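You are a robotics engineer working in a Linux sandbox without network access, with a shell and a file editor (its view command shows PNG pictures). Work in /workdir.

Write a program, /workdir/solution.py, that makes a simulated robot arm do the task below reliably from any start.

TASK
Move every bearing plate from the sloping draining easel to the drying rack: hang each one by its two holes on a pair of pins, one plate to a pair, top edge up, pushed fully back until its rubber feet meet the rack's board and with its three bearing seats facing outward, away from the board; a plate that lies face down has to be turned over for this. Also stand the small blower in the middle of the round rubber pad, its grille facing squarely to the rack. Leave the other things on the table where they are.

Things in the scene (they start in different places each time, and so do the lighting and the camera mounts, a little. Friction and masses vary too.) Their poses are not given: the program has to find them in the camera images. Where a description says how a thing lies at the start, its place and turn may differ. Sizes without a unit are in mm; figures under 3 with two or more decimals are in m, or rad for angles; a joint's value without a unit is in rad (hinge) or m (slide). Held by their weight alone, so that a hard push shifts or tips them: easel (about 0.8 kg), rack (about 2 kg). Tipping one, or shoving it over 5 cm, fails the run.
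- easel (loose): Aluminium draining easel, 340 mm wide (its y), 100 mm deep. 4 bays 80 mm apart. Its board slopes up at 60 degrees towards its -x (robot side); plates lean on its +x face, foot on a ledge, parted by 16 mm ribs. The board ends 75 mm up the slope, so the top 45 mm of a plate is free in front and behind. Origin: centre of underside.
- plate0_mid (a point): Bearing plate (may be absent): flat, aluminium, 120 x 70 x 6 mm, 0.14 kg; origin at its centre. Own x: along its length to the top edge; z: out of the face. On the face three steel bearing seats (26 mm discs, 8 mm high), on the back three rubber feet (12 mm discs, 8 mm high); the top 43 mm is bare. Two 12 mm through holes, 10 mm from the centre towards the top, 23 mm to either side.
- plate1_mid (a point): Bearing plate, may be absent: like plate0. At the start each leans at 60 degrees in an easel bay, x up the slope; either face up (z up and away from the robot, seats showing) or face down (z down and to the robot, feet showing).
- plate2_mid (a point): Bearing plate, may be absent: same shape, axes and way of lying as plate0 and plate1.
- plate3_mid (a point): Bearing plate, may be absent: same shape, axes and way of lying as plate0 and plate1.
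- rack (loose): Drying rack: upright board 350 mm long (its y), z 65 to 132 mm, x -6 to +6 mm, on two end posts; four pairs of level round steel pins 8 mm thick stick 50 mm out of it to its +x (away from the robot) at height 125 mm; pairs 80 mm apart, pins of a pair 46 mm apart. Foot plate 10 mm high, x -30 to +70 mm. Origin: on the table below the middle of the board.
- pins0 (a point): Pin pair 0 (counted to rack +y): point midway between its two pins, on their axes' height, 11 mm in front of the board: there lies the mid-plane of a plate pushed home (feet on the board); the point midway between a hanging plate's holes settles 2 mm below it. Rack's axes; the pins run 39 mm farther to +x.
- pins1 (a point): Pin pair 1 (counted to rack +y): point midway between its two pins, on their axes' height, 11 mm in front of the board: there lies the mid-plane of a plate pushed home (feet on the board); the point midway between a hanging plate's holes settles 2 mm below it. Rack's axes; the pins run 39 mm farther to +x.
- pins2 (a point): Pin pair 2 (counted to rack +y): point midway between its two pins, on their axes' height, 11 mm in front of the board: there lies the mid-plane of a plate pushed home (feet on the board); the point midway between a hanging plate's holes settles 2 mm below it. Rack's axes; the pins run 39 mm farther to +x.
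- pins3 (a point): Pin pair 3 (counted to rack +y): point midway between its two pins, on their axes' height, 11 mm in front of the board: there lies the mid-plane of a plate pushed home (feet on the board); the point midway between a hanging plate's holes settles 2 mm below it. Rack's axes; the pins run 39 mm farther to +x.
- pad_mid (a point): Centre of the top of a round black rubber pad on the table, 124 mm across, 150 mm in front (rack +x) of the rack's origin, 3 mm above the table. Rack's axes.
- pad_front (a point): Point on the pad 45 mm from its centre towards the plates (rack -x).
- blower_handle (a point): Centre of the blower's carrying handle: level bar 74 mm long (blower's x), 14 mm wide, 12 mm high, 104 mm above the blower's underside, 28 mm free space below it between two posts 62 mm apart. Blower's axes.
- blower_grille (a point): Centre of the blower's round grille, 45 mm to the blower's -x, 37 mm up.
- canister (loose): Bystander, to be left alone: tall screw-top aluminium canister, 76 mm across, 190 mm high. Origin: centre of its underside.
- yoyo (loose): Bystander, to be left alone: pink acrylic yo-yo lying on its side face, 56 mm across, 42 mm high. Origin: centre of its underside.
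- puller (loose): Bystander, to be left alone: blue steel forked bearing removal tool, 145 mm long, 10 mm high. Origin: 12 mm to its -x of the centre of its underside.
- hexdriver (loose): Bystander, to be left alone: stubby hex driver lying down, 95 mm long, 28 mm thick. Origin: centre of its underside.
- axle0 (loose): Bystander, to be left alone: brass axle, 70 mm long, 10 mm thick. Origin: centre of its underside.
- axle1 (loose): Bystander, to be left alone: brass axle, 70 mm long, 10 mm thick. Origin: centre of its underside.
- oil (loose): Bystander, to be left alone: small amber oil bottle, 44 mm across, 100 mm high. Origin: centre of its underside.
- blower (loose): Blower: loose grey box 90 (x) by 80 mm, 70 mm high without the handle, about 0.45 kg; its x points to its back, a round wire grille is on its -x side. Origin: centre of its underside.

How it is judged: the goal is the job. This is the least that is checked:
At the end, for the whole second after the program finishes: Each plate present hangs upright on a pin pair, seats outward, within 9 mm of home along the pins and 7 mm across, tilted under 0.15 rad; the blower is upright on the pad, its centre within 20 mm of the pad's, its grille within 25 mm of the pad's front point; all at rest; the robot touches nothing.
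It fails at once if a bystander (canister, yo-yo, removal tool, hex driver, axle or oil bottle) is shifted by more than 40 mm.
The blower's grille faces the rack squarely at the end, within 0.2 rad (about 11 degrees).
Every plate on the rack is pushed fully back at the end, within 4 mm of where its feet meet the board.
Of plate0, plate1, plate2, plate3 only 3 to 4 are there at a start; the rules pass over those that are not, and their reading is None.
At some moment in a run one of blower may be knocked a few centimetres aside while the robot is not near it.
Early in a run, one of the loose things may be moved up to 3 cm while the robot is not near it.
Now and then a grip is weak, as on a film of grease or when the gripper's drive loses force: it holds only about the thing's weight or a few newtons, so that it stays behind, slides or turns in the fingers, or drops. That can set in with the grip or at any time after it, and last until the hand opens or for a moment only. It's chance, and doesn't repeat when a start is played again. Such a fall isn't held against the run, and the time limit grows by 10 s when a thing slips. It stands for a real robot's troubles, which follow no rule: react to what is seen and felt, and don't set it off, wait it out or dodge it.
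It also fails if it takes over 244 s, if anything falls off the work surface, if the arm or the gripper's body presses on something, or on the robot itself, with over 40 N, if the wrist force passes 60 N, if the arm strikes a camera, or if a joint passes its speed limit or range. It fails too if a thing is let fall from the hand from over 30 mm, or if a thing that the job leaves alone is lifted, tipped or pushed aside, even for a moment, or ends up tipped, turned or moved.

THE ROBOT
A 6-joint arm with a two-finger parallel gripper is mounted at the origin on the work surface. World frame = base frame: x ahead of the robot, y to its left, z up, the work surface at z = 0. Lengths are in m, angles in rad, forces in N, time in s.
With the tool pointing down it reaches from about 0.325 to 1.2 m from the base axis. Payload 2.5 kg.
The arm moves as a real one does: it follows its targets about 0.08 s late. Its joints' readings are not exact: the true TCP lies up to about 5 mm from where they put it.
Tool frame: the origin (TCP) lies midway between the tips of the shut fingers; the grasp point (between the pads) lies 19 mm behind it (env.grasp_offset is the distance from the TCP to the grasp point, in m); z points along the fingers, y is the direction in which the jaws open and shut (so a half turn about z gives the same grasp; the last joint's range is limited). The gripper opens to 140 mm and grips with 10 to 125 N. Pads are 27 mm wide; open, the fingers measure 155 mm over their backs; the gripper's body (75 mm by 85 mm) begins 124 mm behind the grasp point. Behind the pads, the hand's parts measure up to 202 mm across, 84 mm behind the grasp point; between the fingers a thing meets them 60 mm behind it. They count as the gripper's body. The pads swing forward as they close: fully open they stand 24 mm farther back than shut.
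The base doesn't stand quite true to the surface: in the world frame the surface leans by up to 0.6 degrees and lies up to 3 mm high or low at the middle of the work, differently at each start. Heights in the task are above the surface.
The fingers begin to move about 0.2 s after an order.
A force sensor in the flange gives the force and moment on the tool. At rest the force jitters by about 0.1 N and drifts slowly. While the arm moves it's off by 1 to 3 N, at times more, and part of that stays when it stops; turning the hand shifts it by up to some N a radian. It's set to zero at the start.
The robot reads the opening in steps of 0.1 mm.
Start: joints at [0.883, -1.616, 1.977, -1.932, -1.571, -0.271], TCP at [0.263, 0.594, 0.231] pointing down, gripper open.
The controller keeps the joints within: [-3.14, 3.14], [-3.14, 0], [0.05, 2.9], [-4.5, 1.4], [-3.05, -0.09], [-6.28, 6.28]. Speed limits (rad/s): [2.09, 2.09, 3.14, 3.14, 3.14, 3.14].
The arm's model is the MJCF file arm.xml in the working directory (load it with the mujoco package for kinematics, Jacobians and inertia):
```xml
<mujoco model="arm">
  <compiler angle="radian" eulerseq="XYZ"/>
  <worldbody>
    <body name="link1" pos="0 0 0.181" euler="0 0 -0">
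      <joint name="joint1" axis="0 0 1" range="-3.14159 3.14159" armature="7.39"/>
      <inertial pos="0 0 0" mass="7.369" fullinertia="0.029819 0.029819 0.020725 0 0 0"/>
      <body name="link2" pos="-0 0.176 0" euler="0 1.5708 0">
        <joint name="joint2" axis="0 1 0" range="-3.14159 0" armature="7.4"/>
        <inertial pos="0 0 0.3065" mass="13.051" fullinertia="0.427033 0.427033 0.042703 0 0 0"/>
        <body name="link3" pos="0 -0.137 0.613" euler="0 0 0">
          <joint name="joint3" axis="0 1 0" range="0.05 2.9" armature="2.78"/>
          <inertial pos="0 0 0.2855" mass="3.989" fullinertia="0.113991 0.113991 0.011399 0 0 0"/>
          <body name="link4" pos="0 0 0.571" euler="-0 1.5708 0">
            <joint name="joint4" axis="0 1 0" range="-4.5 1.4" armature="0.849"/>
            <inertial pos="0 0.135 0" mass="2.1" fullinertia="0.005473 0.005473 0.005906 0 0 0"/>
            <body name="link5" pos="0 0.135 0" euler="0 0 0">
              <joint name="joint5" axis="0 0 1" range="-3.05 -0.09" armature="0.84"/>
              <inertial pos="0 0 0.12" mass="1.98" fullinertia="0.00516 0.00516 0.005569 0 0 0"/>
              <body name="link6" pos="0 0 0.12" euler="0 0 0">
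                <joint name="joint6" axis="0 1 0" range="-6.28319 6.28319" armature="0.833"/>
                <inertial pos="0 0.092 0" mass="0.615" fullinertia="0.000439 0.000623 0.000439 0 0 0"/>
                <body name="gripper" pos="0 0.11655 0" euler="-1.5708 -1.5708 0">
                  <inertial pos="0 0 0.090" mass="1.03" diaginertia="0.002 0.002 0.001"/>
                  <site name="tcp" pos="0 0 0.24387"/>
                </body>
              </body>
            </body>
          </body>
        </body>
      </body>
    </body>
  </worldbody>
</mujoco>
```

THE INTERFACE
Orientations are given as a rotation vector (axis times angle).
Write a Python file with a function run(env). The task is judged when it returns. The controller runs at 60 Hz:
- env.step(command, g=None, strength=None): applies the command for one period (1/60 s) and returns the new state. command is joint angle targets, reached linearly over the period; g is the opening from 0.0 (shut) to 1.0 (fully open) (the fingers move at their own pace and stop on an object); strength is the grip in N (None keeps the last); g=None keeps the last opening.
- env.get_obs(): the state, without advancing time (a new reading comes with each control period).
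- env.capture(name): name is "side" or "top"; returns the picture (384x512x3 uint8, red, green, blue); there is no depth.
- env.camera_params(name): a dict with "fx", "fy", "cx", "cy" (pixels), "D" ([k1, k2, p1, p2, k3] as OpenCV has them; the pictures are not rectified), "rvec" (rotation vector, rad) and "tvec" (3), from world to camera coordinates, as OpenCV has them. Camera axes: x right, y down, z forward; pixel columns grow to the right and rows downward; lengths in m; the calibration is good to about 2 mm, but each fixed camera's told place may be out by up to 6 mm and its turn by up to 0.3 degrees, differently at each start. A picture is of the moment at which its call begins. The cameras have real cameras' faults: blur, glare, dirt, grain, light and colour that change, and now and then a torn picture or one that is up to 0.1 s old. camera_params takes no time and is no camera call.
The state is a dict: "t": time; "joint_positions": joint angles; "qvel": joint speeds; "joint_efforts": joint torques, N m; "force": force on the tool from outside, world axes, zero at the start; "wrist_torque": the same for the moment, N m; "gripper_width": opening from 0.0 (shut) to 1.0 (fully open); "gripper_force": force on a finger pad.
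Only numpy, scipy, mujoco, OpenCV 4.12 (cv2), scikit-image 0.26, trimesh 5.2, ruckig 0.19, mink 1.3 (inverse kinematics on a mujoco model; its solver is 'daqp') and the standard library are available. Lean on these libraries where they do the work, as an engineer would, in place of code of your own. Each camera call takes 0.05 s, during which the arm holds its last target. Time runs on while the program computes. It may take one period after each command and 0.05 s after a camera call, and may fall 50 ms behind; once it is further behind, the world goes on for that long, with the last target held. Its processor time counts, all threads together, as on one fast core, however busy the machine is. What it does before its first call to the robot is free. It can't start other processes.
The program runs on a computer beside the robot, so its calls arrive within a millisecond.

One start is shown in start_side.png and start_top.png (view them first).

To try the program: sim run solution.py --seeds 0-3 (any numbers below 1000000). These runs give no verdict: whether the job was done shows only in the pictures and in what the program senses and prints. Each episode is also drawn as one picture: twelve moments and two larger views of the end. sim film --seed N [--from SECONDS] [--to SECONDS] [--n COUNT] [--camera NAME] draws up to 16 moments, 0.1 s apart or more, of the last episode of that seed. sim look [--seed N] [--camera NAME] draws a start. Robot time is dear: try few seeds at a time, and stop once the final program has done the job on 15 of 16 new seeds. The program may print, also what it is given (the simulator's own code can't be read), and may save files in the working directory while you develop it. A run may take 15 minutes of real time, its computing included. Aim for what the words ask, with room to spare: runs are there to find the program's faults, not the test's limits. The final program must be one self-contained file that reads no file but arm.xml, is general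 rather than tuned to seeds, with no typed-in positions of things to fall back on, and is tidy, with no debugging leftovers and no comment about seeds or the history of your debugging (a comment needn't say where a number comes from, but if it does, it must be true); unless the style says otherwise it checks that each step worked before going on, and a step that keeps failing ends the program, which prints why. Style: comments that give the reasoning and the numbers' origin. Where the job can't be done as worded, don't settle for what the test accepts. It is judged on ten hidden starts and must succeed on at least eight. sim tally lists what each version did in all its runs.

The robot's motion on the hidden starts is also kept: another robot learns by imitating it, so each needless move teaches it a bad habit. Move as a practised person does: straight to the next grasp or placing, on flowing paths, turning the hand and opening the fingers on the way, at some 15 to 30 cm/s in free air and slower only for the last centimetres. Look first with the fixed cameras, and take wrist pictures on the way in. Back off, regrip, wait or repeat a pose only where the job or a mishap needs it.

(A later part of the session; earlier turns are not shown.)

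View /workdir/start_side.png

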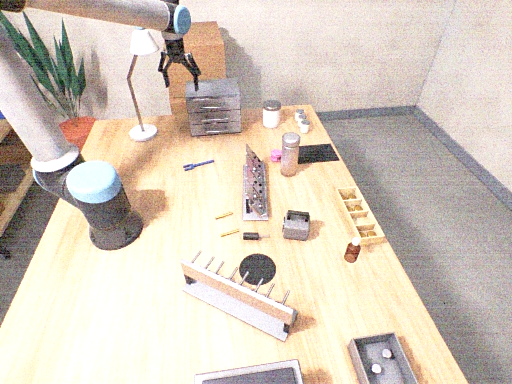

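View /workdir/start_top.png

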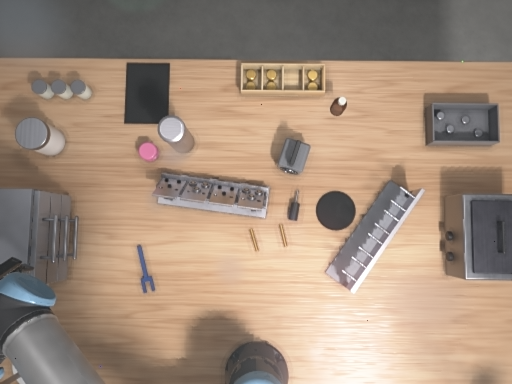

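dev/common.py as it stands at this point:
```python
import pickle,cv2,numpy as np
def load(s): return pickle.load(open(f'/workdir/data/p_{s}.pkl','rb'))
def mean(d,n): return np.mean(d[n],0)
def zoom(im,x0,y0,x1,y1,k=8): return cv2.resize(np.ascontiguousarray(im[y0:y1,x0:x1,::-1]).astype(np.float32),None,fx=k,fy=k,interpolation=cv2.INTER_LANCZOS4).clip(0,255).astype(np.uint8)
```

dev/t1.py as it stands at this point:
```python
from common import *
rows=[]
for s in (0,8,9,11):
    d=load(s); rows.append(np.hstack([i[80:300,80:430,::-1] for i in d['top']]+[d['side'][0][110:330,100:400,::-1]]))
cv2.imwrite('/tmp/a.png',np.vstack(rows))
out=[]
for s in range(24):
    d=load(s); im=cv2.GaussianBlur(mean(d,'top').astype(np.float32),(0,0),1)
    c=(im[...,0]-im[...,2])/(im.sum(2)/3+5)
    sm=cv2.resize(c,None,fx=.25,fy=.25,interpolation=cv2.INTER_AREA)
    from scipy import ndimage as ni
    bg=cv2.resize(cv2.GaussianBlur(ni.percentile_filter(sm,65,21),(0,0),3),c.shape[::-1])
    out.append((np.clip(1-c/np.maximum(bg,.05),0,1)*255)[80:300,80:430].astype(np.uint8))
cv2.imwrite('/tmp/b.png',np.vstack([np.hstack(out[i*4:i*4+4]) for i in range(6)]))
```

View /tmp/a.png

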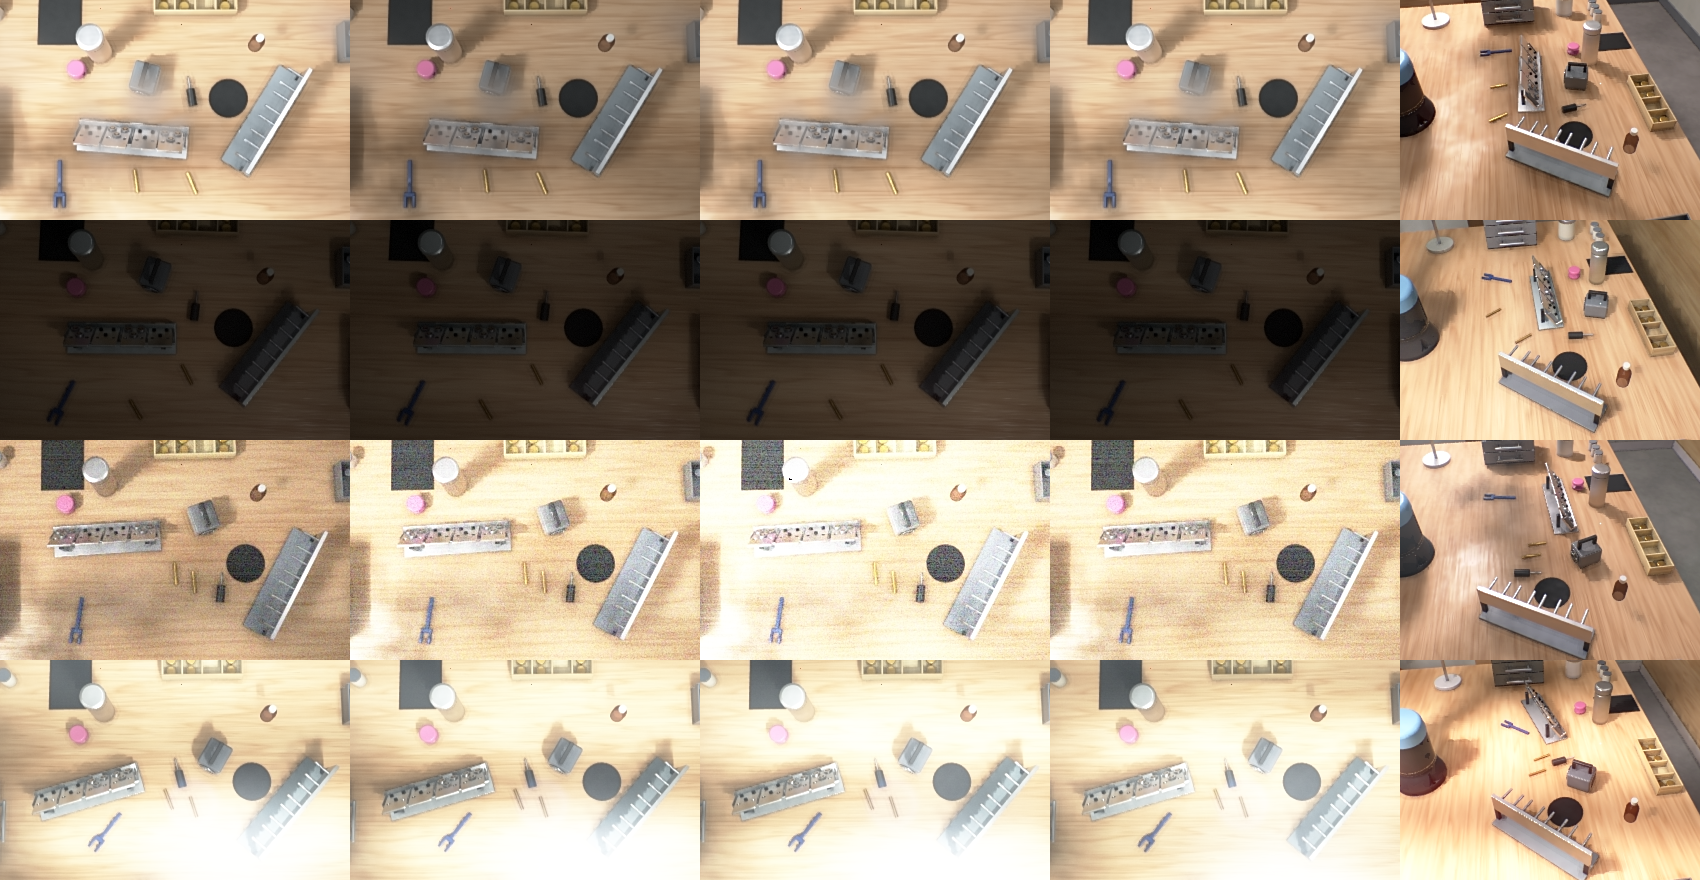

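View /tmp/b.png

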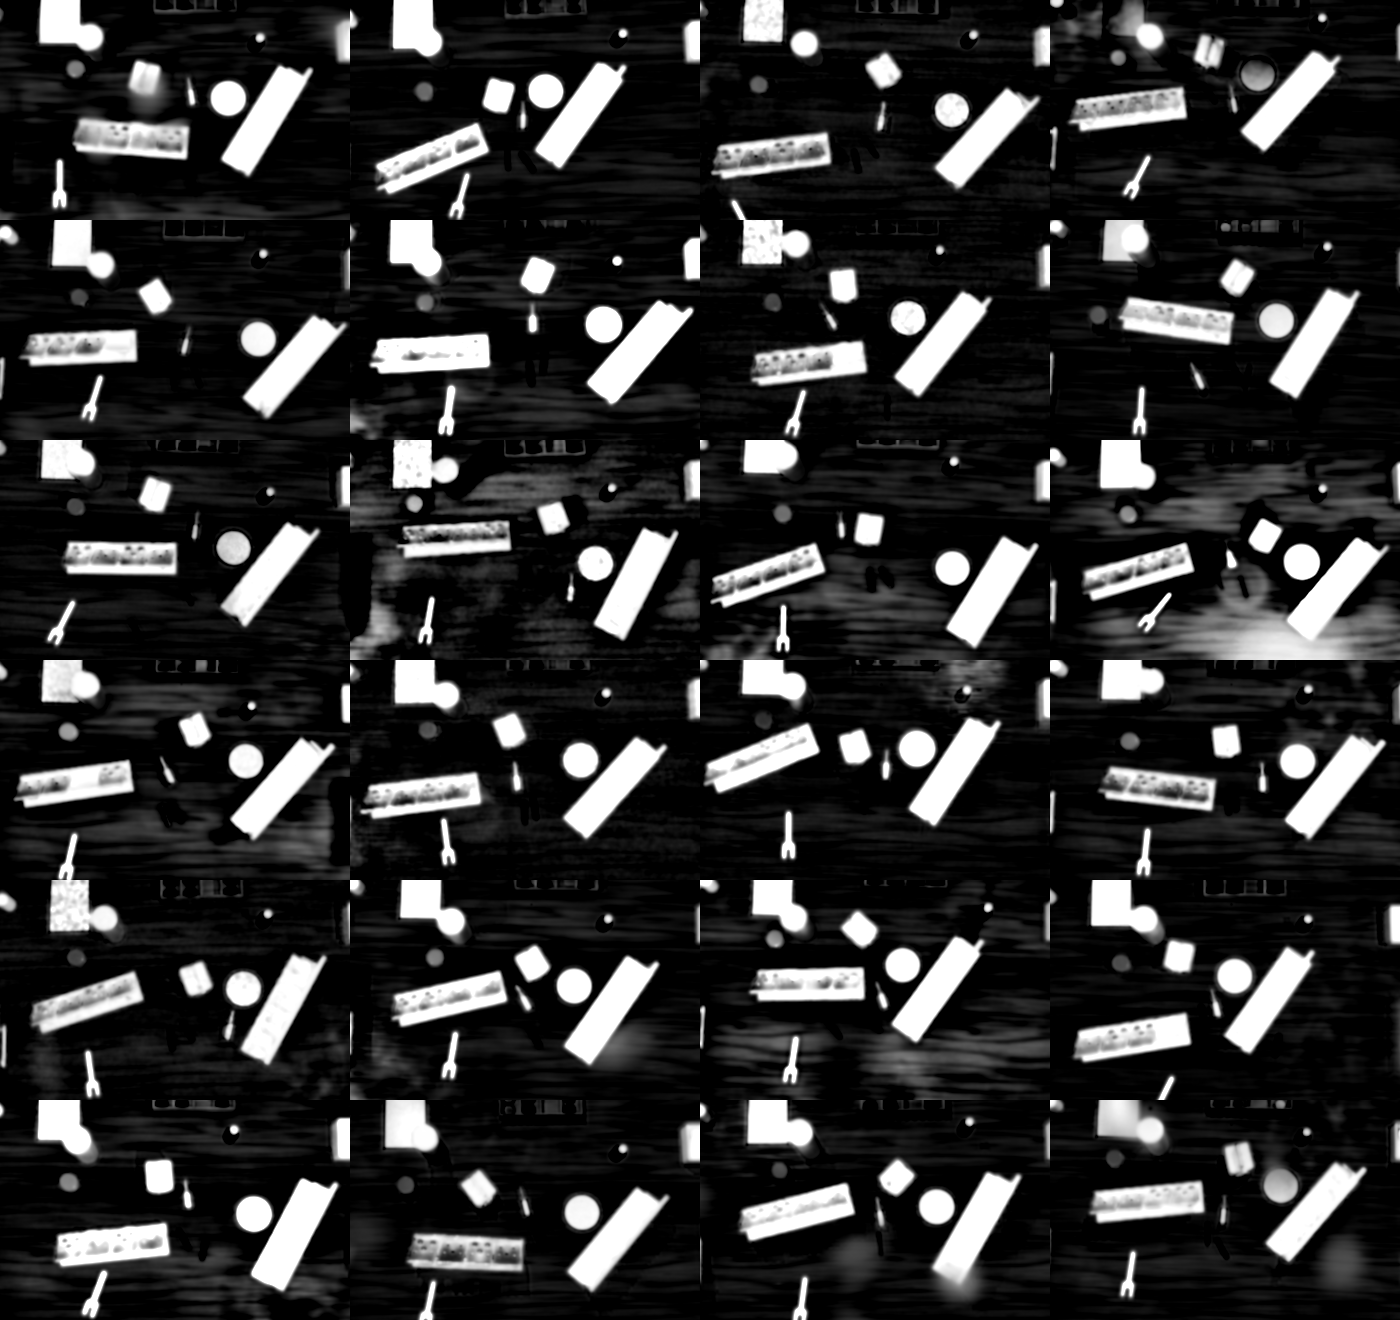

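```bash
cd /workdir/dev; cat > vis.py <<'E'
import itertools
import cv2
import numpy as np
from scipy import ndimage
from scipy.optimize import least_squares
from scipy.spatial.transform import Rotation
cv2.setNumThreads(1)
MM = 1e-3

def pose(p=(0, 0, 0), rotvec=(0, 0, 0)):
    T = np.eye(4)
    T[:3, :3] = cv2.Rodrigues(np.array(rotvec, float))[0]
    T[:3, 3] = p
    return T

def flat(x, y, yaw): return pose((x, y, 0), (0, 0, yaw))
def apply(T, p): return np.asarray(p) @ T[:3, :3].T + T[:3, 3]
def yaw_of(T): return np.arctan2(T[1, 0], T[0, 0])
def unit(v): return v / np.linalg.norm(v, axis=-1, keepdims=True)

class Camera:
    def __init__(self, par):
        self.K = np.array([[par["fx"], 0, par["cx"]], [0, par["fy"], par["cy"]], [0, 0, 1.0]])
        self.D = np.array(par["D"], float)
        self.T = pose(par["tvec"], par["rvec"])
        self.eye = np.linalg.inv(self.T)[:3, 3]
        self.maps = cv2.initUndistortRectifyMap(self.K, self.D, None, self.K, (512, 384), cv2.CV_32FC1)
        self.P = self.K @ self.T[:3]
    def project(self, p):
        h = np.asarray(p) @ self.P[:, :3].T + self.P[:, 3]
        return h[..., :2] / h[..., 2:]
    def ray(self, uv):
        return unit(np.linalg.solve(self.P[:, :3], np.append(uv, 1.0)))

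def sample(img, uv):
    m = np.ascontiguousarray(uv, np.float32).reshape(-1, uv.shape[-2], 2)
    out = cv2.remap(img, m, None, cv2.INTER_LINEAR, borderMode=cv2.BORDER_REPLICATE)
    return out.reshape(uv.shape[:-1] + img.shape[2:])

class View:
    def __init__(self, cam, frames):
        self.cam = cam
        rgb = np.mean(frames, 0, dtype=np.float32)
        self.rgb = rgb = cv2.remap(rgb, *cam.maps, cv2.INTER_CUBIC, borderMode=cv2.BORDER_REPLICATE).clip(0)
        lum = rgb.mean(2)
        level = cv2.GaussianBlur(cv2.resize(lum, (64, 48), interpolation=cv2.INTER_AREA), (0, 0), 3)
        level = cv2.resize(level, (512, 384)) + 3
        self.lum = lum / level
        self.warm = cv2.GaussianBlur(rgb[..., 0] - rgb[..., 2], (0, 0), 0.7) / (cv2.GaussianBlur(lum, (0, 0), 0.7) + 0.1 * level)
        both = np.dstack([cv2.GaussianBlur(self.lum, (0, 0), 0.6), self.warm])
        self.grad = np.dstack([cv2.Scharr(both, -1, 1, 0, scale=1 / 32), cv2.Scharr(both, -1, 0, 1, scale=1 / 32)])
    def greyness(self):
        small = cv2.resize(self.warm, (64, 48), interpolation=cv2.INTER_AREA)
        wood = cv2.resize(cv2.GaussianBlur(ndimage.percentile_filter(small, 65, 11), (0, 0), 1.5), (512, 384))
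        return np.clip(1 - self.warm / np.maximum(wood, 0.05), 0, 1)

class Shape:
    """boxes: (T, half) ; pieces: (n,2,3)"""
    def __init__(self):
        self.solids, self.pieces, self.rods = [], [], []
    def line(self, a, b, step=0.03):
        n = max(1, round(np.linalg.norm(np.subtract(b, a)) / step))
        p = np.linspace(a, b, n + 1)
        self.pieces += list(zip(p[:-1], p[1:]))
        return self
    def box(self, lo, hi, T=np.eye(4), edges=True, axes=(0,1,2), step=0.03, top=False):
        lo, hi = np.array(lo) * MM, np.array(hi) * MM
        self.solids.append((np.linalg.inv(T), lo, hi))
        if edges:
            for a in itertools.product((0, 1), repeat=3):
                for k in axes:
                    if not a[k] and (hi - lo)[k] > 0.015 and (a[2] or not top):
                        p = np.where(a, hi, lo); q = p.copy(); q[k] = hi[k]
                        self.line(apply(T, p), apply(T, q), step)
        return self
    def ring(self, centre, r, n, T=np.eye(4)):
        a = np.linspace(0, 2 * np.pi, n + 1)
        r = r * 2 / (1 + np.cos(np.pi / n))
        p = apply(T, (np.array(centre) + r * np.c_[np.cos(a), np.sin(a), 0 * a]) * MM)
        self.pieces += list(zip(p[:-1], p[1:]))
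        return self
    def rod(self, a, b, r):
        self.rods.append((np.array(a) * MM, np.array(b) * MM, r * MM))
        return self
    def hides(self, p, eye):
        hid = np.zeros(p.shape[:-1], bool)
        for Ti, lo, hi in self.solids:
            o = apply(Ti, p); d = apply(Ti, eye) - o + 1e-12
            t0, t1 = (lo + 3e-4 - o) / d, (hi - 3e-4 - o) / d
            hid |= np.maximum(np.minimum(t0, t1).max(-1), 0) < np.maximum(t0, t1).min(-1)
        return hid
    def seen(self, T, cam):
        eye = apply(np.linalg.inv(T), cam.eye)
        pieces = list(self.pieces)
        for a, b, r in self.rods:
            side = r * unit(np.cross(b - a, eye - a))
            pieces += [(a + side, b + side), (a - side, b - side), (b - side, b + side)]
        e = np.array(pieces)
        s = np.linspace(0.12, 0.88, 6)[:, None]
        p = e[:, :1] * (1 - s) + e[:, 1:] * s
        return p[~self.hides(p, eye).any(1)]

def normals(uv):
    d = unit(uv[:, -1] - uv[:, 0])
    return np.c_[-d[:, 1], d[:, 0]]

def contrast(view, uv, n):
    g = sample(view.grad, uv).mean(-2)
    return np.hypot(g[..., 0] * n[:, 0] + g[..., 2] * n[:, 1], g[..., 1] * n[:, 0] + g[..., 3] * n[:, 1])

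OFFS = np.arange(-12, 12.01, 0.5)
def credit(c): return c / (c + 0.06)

def search(view, shape, T, reach, turn, step=3*MM):
    """grid search"""
    cam = view.cam
    pts = shape.seen(T, cam)
    size = np.linalg.norm(pts[..., :2], axis=-1).max()
    g = np.arange(-round(reach / step), round(reach / step) + 1) * step
    shifts = np.array([(x, y, 0) for x in g for y in g])
    best = (-1, T)
    n = int(np.ceil(turn * size / step))
    for a in np.linspace(-turn, turn, 2 * n + 1):
        Ta = T @ flat(0, 0, a)
        w = apply(Ta, pts)
        uv = cam.project(w); mid = w.mean(1)
        move = cam.project(mid + shifts[:, None]) - cam.project(mid)
        nn = normals(uv)
        s = credit(contrast(view, uv[:, 1::3] + move[:, :, None], nn)).mean(1)
        i = s.argmax()
        if s[i] > best[0]: best = (s[i], pose(shifts[i]) @ Ta)
    return best

def refine(view, shape, T, sigma=(0.02, 0.02, 1e-5, 1e-5, 1e-5, 0.1), reaches=(2.5, 1.5, 1.25), dbg=None):
    cam = view.cam
    pts = shape.seen(T, cam); mid = pts.mean(1)
    sigma = np.array(sigma); x = np.zeros(6)
    at = lambda x: T @ pose(*(x * sigma).reshape(2, 3))
    for reach in reaches:
        uv = cam.project(apply(at(x), pts)); n = normals(uv)
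        offs = np.arange(-reach, reach + 0.01, 0.25)
        c = contrast(view, uv + offs[:, None, None, None] * n[:, None], n)
        peak = (c[1:-1] >= c[:-2]) & (c[1:-1] > c[2:])
        merit = peak * credit(c[1:-1]) * np.exp(-0.5 * (offs[1:-1, None] / reach) ** 2)
        i = merit.argmax(0) + 1; j = np.arange(len(n))
        a, b, d = c[i - 1, j], c[i, j], c[i + 1, j]
        off = offs[i] + 0.125 * np.clip((a - d) / (a - 2 * b + d - 1e-9), -1, 1)
        w = peak.any(0) * credit(b)
        goal = cam.project(apply(at(x), mid)) + off[:, None] * n
        def res(x): return np.r_[w * ((cam.project(apply(at(x), mid)) - goal) * n).sum(1) / 0.3, x]
        x = least_squares(res, x, loss="soft_l1", ftol=1e-3, diff_step=None).x
    uv = cam.project(apply(at(x), pts))
    if dbg is not None: dbg.append((pts,n,w,((goal-cam.project(apply(at(x), mid)))*n).sum(1)))
    return credit(contrast(view, uv, normals(uv))).mean(), at(x)

CELL=5*MM
def candidates(view, size, height, count, region=((0.25,1.0),(-0.62,0.62))):
    xs, ys = (np.arange(*r, CELL) for r in region)
    g = np.stack(np.meshgrid(xs, ys, [height], indexing="ij"), -1)[:, :, 0]
    grey = sample(view.greyness(), view.cam.project(g))
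    r = int((np.hypot(*size) / 2 + 0.02) / CELL)
    u, v = np.mgrid[-r:r + 1, -r:r + 1] * CELL
    yaws = np.arange(-np.pi / 2, np.pi / 2, min(0.2, 0.02/size[1]))
    maps = []
    for a in yaws:
        d = np.maximum(abs(u * np.cos(a) + v * np.sin(a)) - size[0] / 2, abs(v * np.cos(a) - u * np.sin(a)) - size[1] / 2)
        inner, outer = d < 0, (d > 0.004) & (d < 0.02)
        maps.append(cv2.filter2D(grey, -1, (inner / inner.sum() - outer / outer.sum()).astype(np.float32), borderType=cv2.BORDER_REPLICATE))
    maps = np.array(maps); best = maps.max(0); out = []
    for _ in range(count):
        i, j = np.unravel_index(best.argmax(), best.shape)
        out.append((best[i,j],flat(xs[i], ys[j], yaws[maps[:, i, j].argmax()])))
        cv2.circle(best, (int(j), int(i)), int(max(size) / 2 / CELL), -1, -1)
    return out

PINS=[y+s for y in (-120,-40,40,120) for s in(-23,23)]
RACK = Shape().box((-30, -175, 0), (70, 175, 10)).box((-6, -175, 65), (6, 175, 132))
for y in PINS: RACK.rod((18, y, 125), (56, y, 125), 4)
PAD = Shape().ring((0,0,3),62,24)
EASEL = Shape().box((-50,-170,0),(50,170,8))
BLOWER = Shape().box((-45,-40,0),(45,40,70)).box((-37,-7,98),(37,7,110))
E
cat > t2.py <<'E'
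from common import *
from vis import *
import time
res={}
for s in range(24):
    d=load(s); t=time.process_time()
    V={n:View(Camera(d['par'][n]),d[n]) for n in('top','side')}
    t1=time.process_time()
    c=candidates(V['top'],(.1,.35),.02,2); b=candidates(V['top'],(.09,.08),.06,5)
    t2=time.process_time()
    c.sort(key=lambda c:c[1][1,3])
    R=c[0][1]@flat(-.015,0,0); E=c[1][1]; o={}
    for n in V:
        R=search(V[n],RACK,R,.018,.06)[1]; sr,R=refine(V[n],RACK,R); 
        E=search(V[n],EASEL,E,.018,.06)[1]; se,E=refine(V[n],EASEL,E); o[n]=(R,E)
        print(s,n,'R %.2f'%sr,(R[:2,3]*1e3).round(1),np.degrees(yaw_of(R)).round(2),'E %.2f'%se,(E[:2,3]*1e3).round(1),np.degrees(yaw_of(E)).round(2))
    print('   t',round(t1-t,2),round(t2-t1,2),round(time.process_time()-t2,2),[(round(float(a),2),T[:2,3].round(2).tolist()) for a,T in b])
    res[s]=o
pickle.dump(res,open('/tmp/fit.pkl','wb'))
E
export OMP_NUM_THREADS=1; python t2.py
```

```text
0 top R 0.63 [ 511.5 -298.6] 57.24 E 0.66 [468.4 127.9] -4.91
0 side R 0.75 [ 504.7 -298.6] 57.07 E 0.72 [457.6 128.3] -3.75
   t 0.07 0.28 0.16 [(0.76, [0.59, -0.16]), (0.71, [0.41, -0.2]), (0.67, [0.65, 0.09]), (0.66, [0.63, -0.34]), (0.65, [0.78, 0.26])]
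1 top R 0.68 [ 521.5 -174.7] 52.85 E 0.67 [409.3 300.6] 22.48
1 side R 0.70 [ 527.2 -190.3] 52.35 E 0.69 [416.8 285.7] 22.27
   t 0.06 0.28 0.19 [(0.91, [0.59, 0.09]), (0.78, [0.61, -0.05]), (0.68, [0.43, -0.07]), (0.65, [0.64, -0.23]), (0.56, [0.46, 0.18])]
2 top R 0.58 [ 460.4 -359.6] 47.71 E 0.69 [412.6 307.5] 8.32
2 side R 0.74 [ 459.8 -358.3] 47.72 E 0.71 [412.5 311.3] 8.53
   t 0.05 0.27 0.17 [(0.85, [0.68, -0.03]), (0.78, [0.56, -0.23]), (0.77, [0.76, 0.22]), (0.64, [0.38, -0.24]), (0.59, [0.57, -0.42])]
3 top R 0.58 [ 552.  -191.8] 49.23 E 0.68 [530.7 320.9] 8.37
3 side R 0.77 [ 552.5 -192.4] 49.75 E 0.73 [533.1 312.4] 8.62
   t 0.05 0.3 0.2 [(0.71, [0.71, 0.08]), (0.69, [0.47, -0.09]), (0.64, [0.66, -0.25]), (0.61, [0.75, 0.26]), (0.6, [0.55, 0.19])]
4 top R 0.69 [ 434.7 -361.5] 49.43 E 0.70 [498.2 312.4] 3.09
4 side R 0.71 [ 438.4 -362. ] 49.71 E 0.70 [497.2 312.6] 3.75
   t 0.05 0.29 0.19 [(0.83, [0.66, 0.08]), (0.75, [0.53, -0.24]), (0.69, [0.5, 0.18]), (0.67, [0.35, -0.25]), (0.65, [0.76, 0.25])]
5 top R 0.59 [ 457.7 -361.6] 47.4 E 0.72 [476.6 285.4] 2.93
5 side R 0.65 [ 457.3 -363. ] 47.22 E 0.64 [473.4 290.9] 2.34
   t 0.05 0.28 0.18 [(0.79, [0.71, -0.04]), (0.71, [0.55, -0.24]), (0.66, [0.48, 0.15]), (0.62, [0.47, 0.41]), (0.59, [0.37, -0.24])]
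6 top R 0.68 [ 504.9 -228.6] 52.0 E 0.67 [450.5 196.4] 8.13
6 side R 0.74 [ 509.  -220.4] 51.51 E 0.73 [457.8 204.3] 7.52
   t 0.05 0.28 0.19 [(0.82, [0.69, 0.09]), (0.81, [0.59, -0.1]), (0.69, [0.47, 0.07]), (0.68, [0.42, -0.12]), (0.66, [0.62, -0.28])]
7 top R 0.61 [ 507.9 -268.3] 58.93 E 0.71 [576.9 170.1] -7.06
7 side R 0.71 [ 506.  -264.3] 59.01 E 0.66 [572.7 173.5] -7.06
   t 0.05 0.29 0.19 [(0.85, [0.71, -0.01]), (0.71, [0.41, -0.17]), (0.7, [0.58, -0.13]), (0.65, [0.63, -0.31]), (0.59, [0.59, 0.29])]
8 top R 0.70 [ 471. -316.] 52.25 E 0.72 [522.5 153.9] 1.18
8 side R 0.70 [ 470.3 -320.1] 52.16 E 0.70 [520.9 147.1] 1.32
   t 0.05 0.29 0.19 [(0.84, [0.72, 0.06]), (0.69, [0.56, -0.19]), (0.67, [0.59, -0.37]), (0.61, [0.39, -0.21]), (0.57, [0.52, 0.27])]
9 top R 0.58 [ 440.2 -350. ] 59.91 E 0.56 [607.  218.4] 2.72
9 side R 0.74 [ 430.3 -348.1] 59.99 E 0.71 [593.2 217.1] 2.54
   t 0.05 0.3 0.18 [(0.8, [0.66, -0.08]), (0.8, [0.51, -0.21]), (0.67, [0.34, -0.26]), (0.62, [0.56, -0.39]), (0.55, [0.81, 0.25])]
10 top R 0.59 [ 399.3 -383.6] 58.75 E 0.66 [442.5 325.2] 21.4
10 side R 0.65 [ 398.8 -376.5] 58.74 E 0.66 [439.6 335.7] 20.04
   t 0.05 0.29 0.19 [(0.9, [0.59, 0.02]), (0.81, [0.48, -0.24]), (0.65, [0.49, 0.2]), (0.55, [0.52, -0.42]), (0.55, [0.89, 0.36])]
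11 top R 0.43 [ 413.6 -336.7] 48.72 E 0.53 [484.8 294.2] 15.19
11 side R 0.65 [ 421.  -337.5] 49.17 E 0.69 [494.8 293.1] 16.83
   t 0.04 0.27 0.17 [(0.9, [0.59, -0.1]), (0.76, [0.51, -0.21]), (0.69, [0.53, -0.39]), (0.63, [0.52, 0.16]), (0.59, [0.78, 0.28])]
12 top R 0.60 [ 483.1 -339.3] 48.13 E 0.71 [510.2 305.4] 8.83
12 side R 0.72 [ 479.2 -336. ] 49.23 E 0.71 [498.7 310.1] 9.86
   t 0.05 0.26 0.16 [(0.83, [0.67, -0.06]), (0.8, [0.58, -0.21]), (0.67, [0.4, -0.22]), (0.62, [0.53, 0.17]), (0.6, [0.6, -0.4])]
13 top R 0.63 [ 478.4 -278.1] 46.97 E 0.76 [475.2 327.8] 7.17
13 side R 0.75 [ 470.1 -276.9] 46.52 E 0.74 [467.4 331.2] 6.77
   t 0.05 0.27 0.18 [(0.84, [0.67, 0.06]), (0.74, [0.58, -0.16]), (0.66, [0.4, -0.16]), (0.63, [0.59, -0.34]), (0.63, [0.78, 0.26])]
14 top R 0.63 [ 520.2 -260.6] 57.48 E 0.67 [559.6 352.6] 23.68
14 side R 0.75 [ 519.3 -265.3] 57.69 E 0.70 [561.9 339.1] 23.24
   t 0.06 0.27 0.17 [(0.87, [0.59, 0.07]), (0.69, [0.42, -0.16]), (0.68, [0.6, -0.12]), (0.68, [0.61, 0.23]), (0.65, [0.64, -0.3])]
15 top R 0.62 [ 481.4 -327.5] 51.54 E 0.65 [479.2 226.3] -5.79
15 side R 0.72 [ 477.7 -332.1] 51.69 E 0.62 [478.2 217.9] -6.11
   t 0.04 0.29 0.19 [(0.89, [0.63, 0.02]), (0.73, [0.57, -0.19]), (0.68, [0.39, -0.22]), (0.58, [0.6, -0.38]), (0.54, [0.89, 0.37])]
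16 top R 0.70 [ 486.5 -332.7] 59.01 E 0.65 [532.9 293.6] 17.18
16 side R 0.66 [ 491.5 -327.4] 59.6 E 0.72 [533.9 292.6] 16.98
   t 0.05 0.29 0.19 [(0.87, [0.59, -0.05]), (0.77, [0.56, -0.19]), (0.66, [0.39, -0.24]), (0.65, [0.61, -0.37]), (0.59, [0.56, 0.16])]
17 top R 0.59 [ 467.6 -251.6] 55.81 E 0.72 [507.5 260.8] 14.52
17 side R 0.73 [ 470.9 -257.9] 55.64 E 0.74 [512.1 255.2] 14.88
   t 0.05 0.27 0.19 [(0.91, [0.62, 0.01]), (0.8, [0.55, -0.12]), (0.66, [0.59, -0.3]), (0.66, [0.74, 0.26]), (0.62, [0.54, 0.13])]
18 top R 0.63 [ 525.8 -188.2] 55.11 E 0.68 [544.1 229.3] 2.12
18 side R 0.69 [ 525.6 -181.9] 55.46 E 0.69 [544.1 238. ] 2.71
   t 0.05 0.27 0.17 [(0.84, [0.71, 0.07]), (0.8, [0.61, -0.06]), (0.69, [0.43, -0.09]), (0.68, [0.64, -0.24]), (0.65, [0.55, 0.1])]
19 top R 0.69 [ 522.3 -156. ] 55.02 E 0.71 [414.9 281. ] 9.45
19 side R 0.72 [ 519.1 -161.6] 55.0 E 0.71 [411.9 281.1] 9.58
   t 0.05 0.29 0.16 [(0.86, [0.66, 0.14]), (0.73, [0.6, -0.03]), (0.71, [0.44, 0.15]), (0.71, [0.43, -0.06]), (0.64, [0.63, -0.2])]
20 top R 0.70 [ 452.8 -401. ] 61.04 E 0.62 [431.5 177.5] 5.98
20 side R 0.73 [ 455.8 -396.9] 61.68 E 0.71 [430.3 172.9] 5.91
   t 0.04 0.24 0.16 [(0.86, [0.64, 0.04]), (0.7, [0.52, -0.25]), (0.59, [0.42, 0.3]), (0.59, [0.69, 0.62]), (0.56, [0.85, 0.57])]
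21 top R 0.60 [ 456.5 -300.9] 48.4 E 0.66 [438.5 167.8] -3.66
21 side R 0.72 [ 450.2 -308.5] 48.32 E 0.66 [429.3 158. ] -3.84
   t 0.04 0.25 0.16 [(0.83, [0.63, 0.13]), (0.76, [0.55, -0.18]), (0.66, [0.38, -0.19]), (0.64, [0.57, -0.36]), (0.54, [0.79, 0.3])]
22 top R 0.52 [ 479.2 -303. ] 58.71 E 0.71 [546.2 257. ] 13.92
22 side R 0.73 [ 480.3 -300.6] 58.88 E 0.72 [545.2 257.8] 13.93
   t 0.05 0.27 0.17 [(0.87, [0.64, -0.05]), (0.8, [0.55, -0.16]), (0.67, [0.6, -0.34]), (0.67, [0.57, 0.13]), (0.63, [0.51, 0.37])]
23 top R 0.64 [ 520.3 -294.1] 49.6 E 0.72 [558.4 242.6] 6.64
23 side R 0.73 [ 515.2 -288.4] 50.43 E 0.71 [549.5 244.9] 7.14
   t 0.04 0.27 0.18 [(0.74, [0.69, -0.04]), (0.68, [0.44, -0.18]), (0.62, [0.63, -0.35]), (0.6, [0.57, 0.11]), (0.56, [0.54, 0.36])]
```

```bash
cd /workdir/dev; cat > t3.py <<'E'
from common import *
from vis import *
res=pickle.load(open('/tmp/fit.pkl','rb'))
def rect(V,T,o,u,v,ur,vr,k=4):
    a=np.arange(*ur,1/k);b=np.arange(*vr,1/k)
    P=(np.array(o)+a[None,:,None]*np.array(u)+b[::-1,None,None]*np.array(v))*MM
    im=sample(V.rgb,V.cam.project(apply(T,P))); return im/im.mean()*120
def grid(im,ur,vr,k=4):
    im=im.clip(0,255).astype(np.uint8)[...,::-1].copy()
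    for x in range(ur[0],ur[1]):
        if x%20==0:
            cv2.putText(im,str(x),((x-ur[0])*k-8,12),0,.4,(255,0,0))
            for y in range(vr[0],vr[1]):
                if y%20==0: cv2.circle(im,((x-ur[0])*k,(vr[1]-y)*k),1,(0,0,255),-1); cv2.putText(im,str(y),(0,(vr[1]-y)*k+4),0,.4,(255,0,0))
    return im
if __name__=='__main__':
  A=[];B=[];C=[];D=[]
  for s in range(24):
    d=load(s);V={n:View(Camera(d['par'][n]),d[n]) for n in('top','side')}
    A.append(rect(V['side'],res[s]['side'][1],(0,-160,0),(1,0,0),(0,0,1),(-80,80),(-20,160)))
    B.append(rect(V['top'],res[s]['top'][1],(30,0,20),(0,-1,0),(.5,0,-.866),(-200,200),(-140,40)))
    C.append(rect(V['side'],res[s]['side'][0],(0,0,125),(0,-1,0),(1,0,0),(-200,200),(-150,70)))
    D.append(rect(V['top'],res[s]['top'][0],(0,0,3),(0,-1,0),(1,0,0),(-200,200),(-60,220),2))
  a=grid(np.mean(A,0),(-80,80),(-20,160));b=grid(np.mean(B,0),(-200,200),(-140,40));c=grid(np.mean(C,0),(-200,200),(-150,70))
  cv2.imwrite('/tmp/a.png',np.vstack([b,c]))
  cv2.imwrite('/tmp/b.png',np.hstack([a,np.pad(grid(np.mean(D,0),(-200,200),(-60,220),2),((0,160),(0,0),(0,0)))]))
E
python t3.py
```

View /tmp/a.png

View /tmp/b.png

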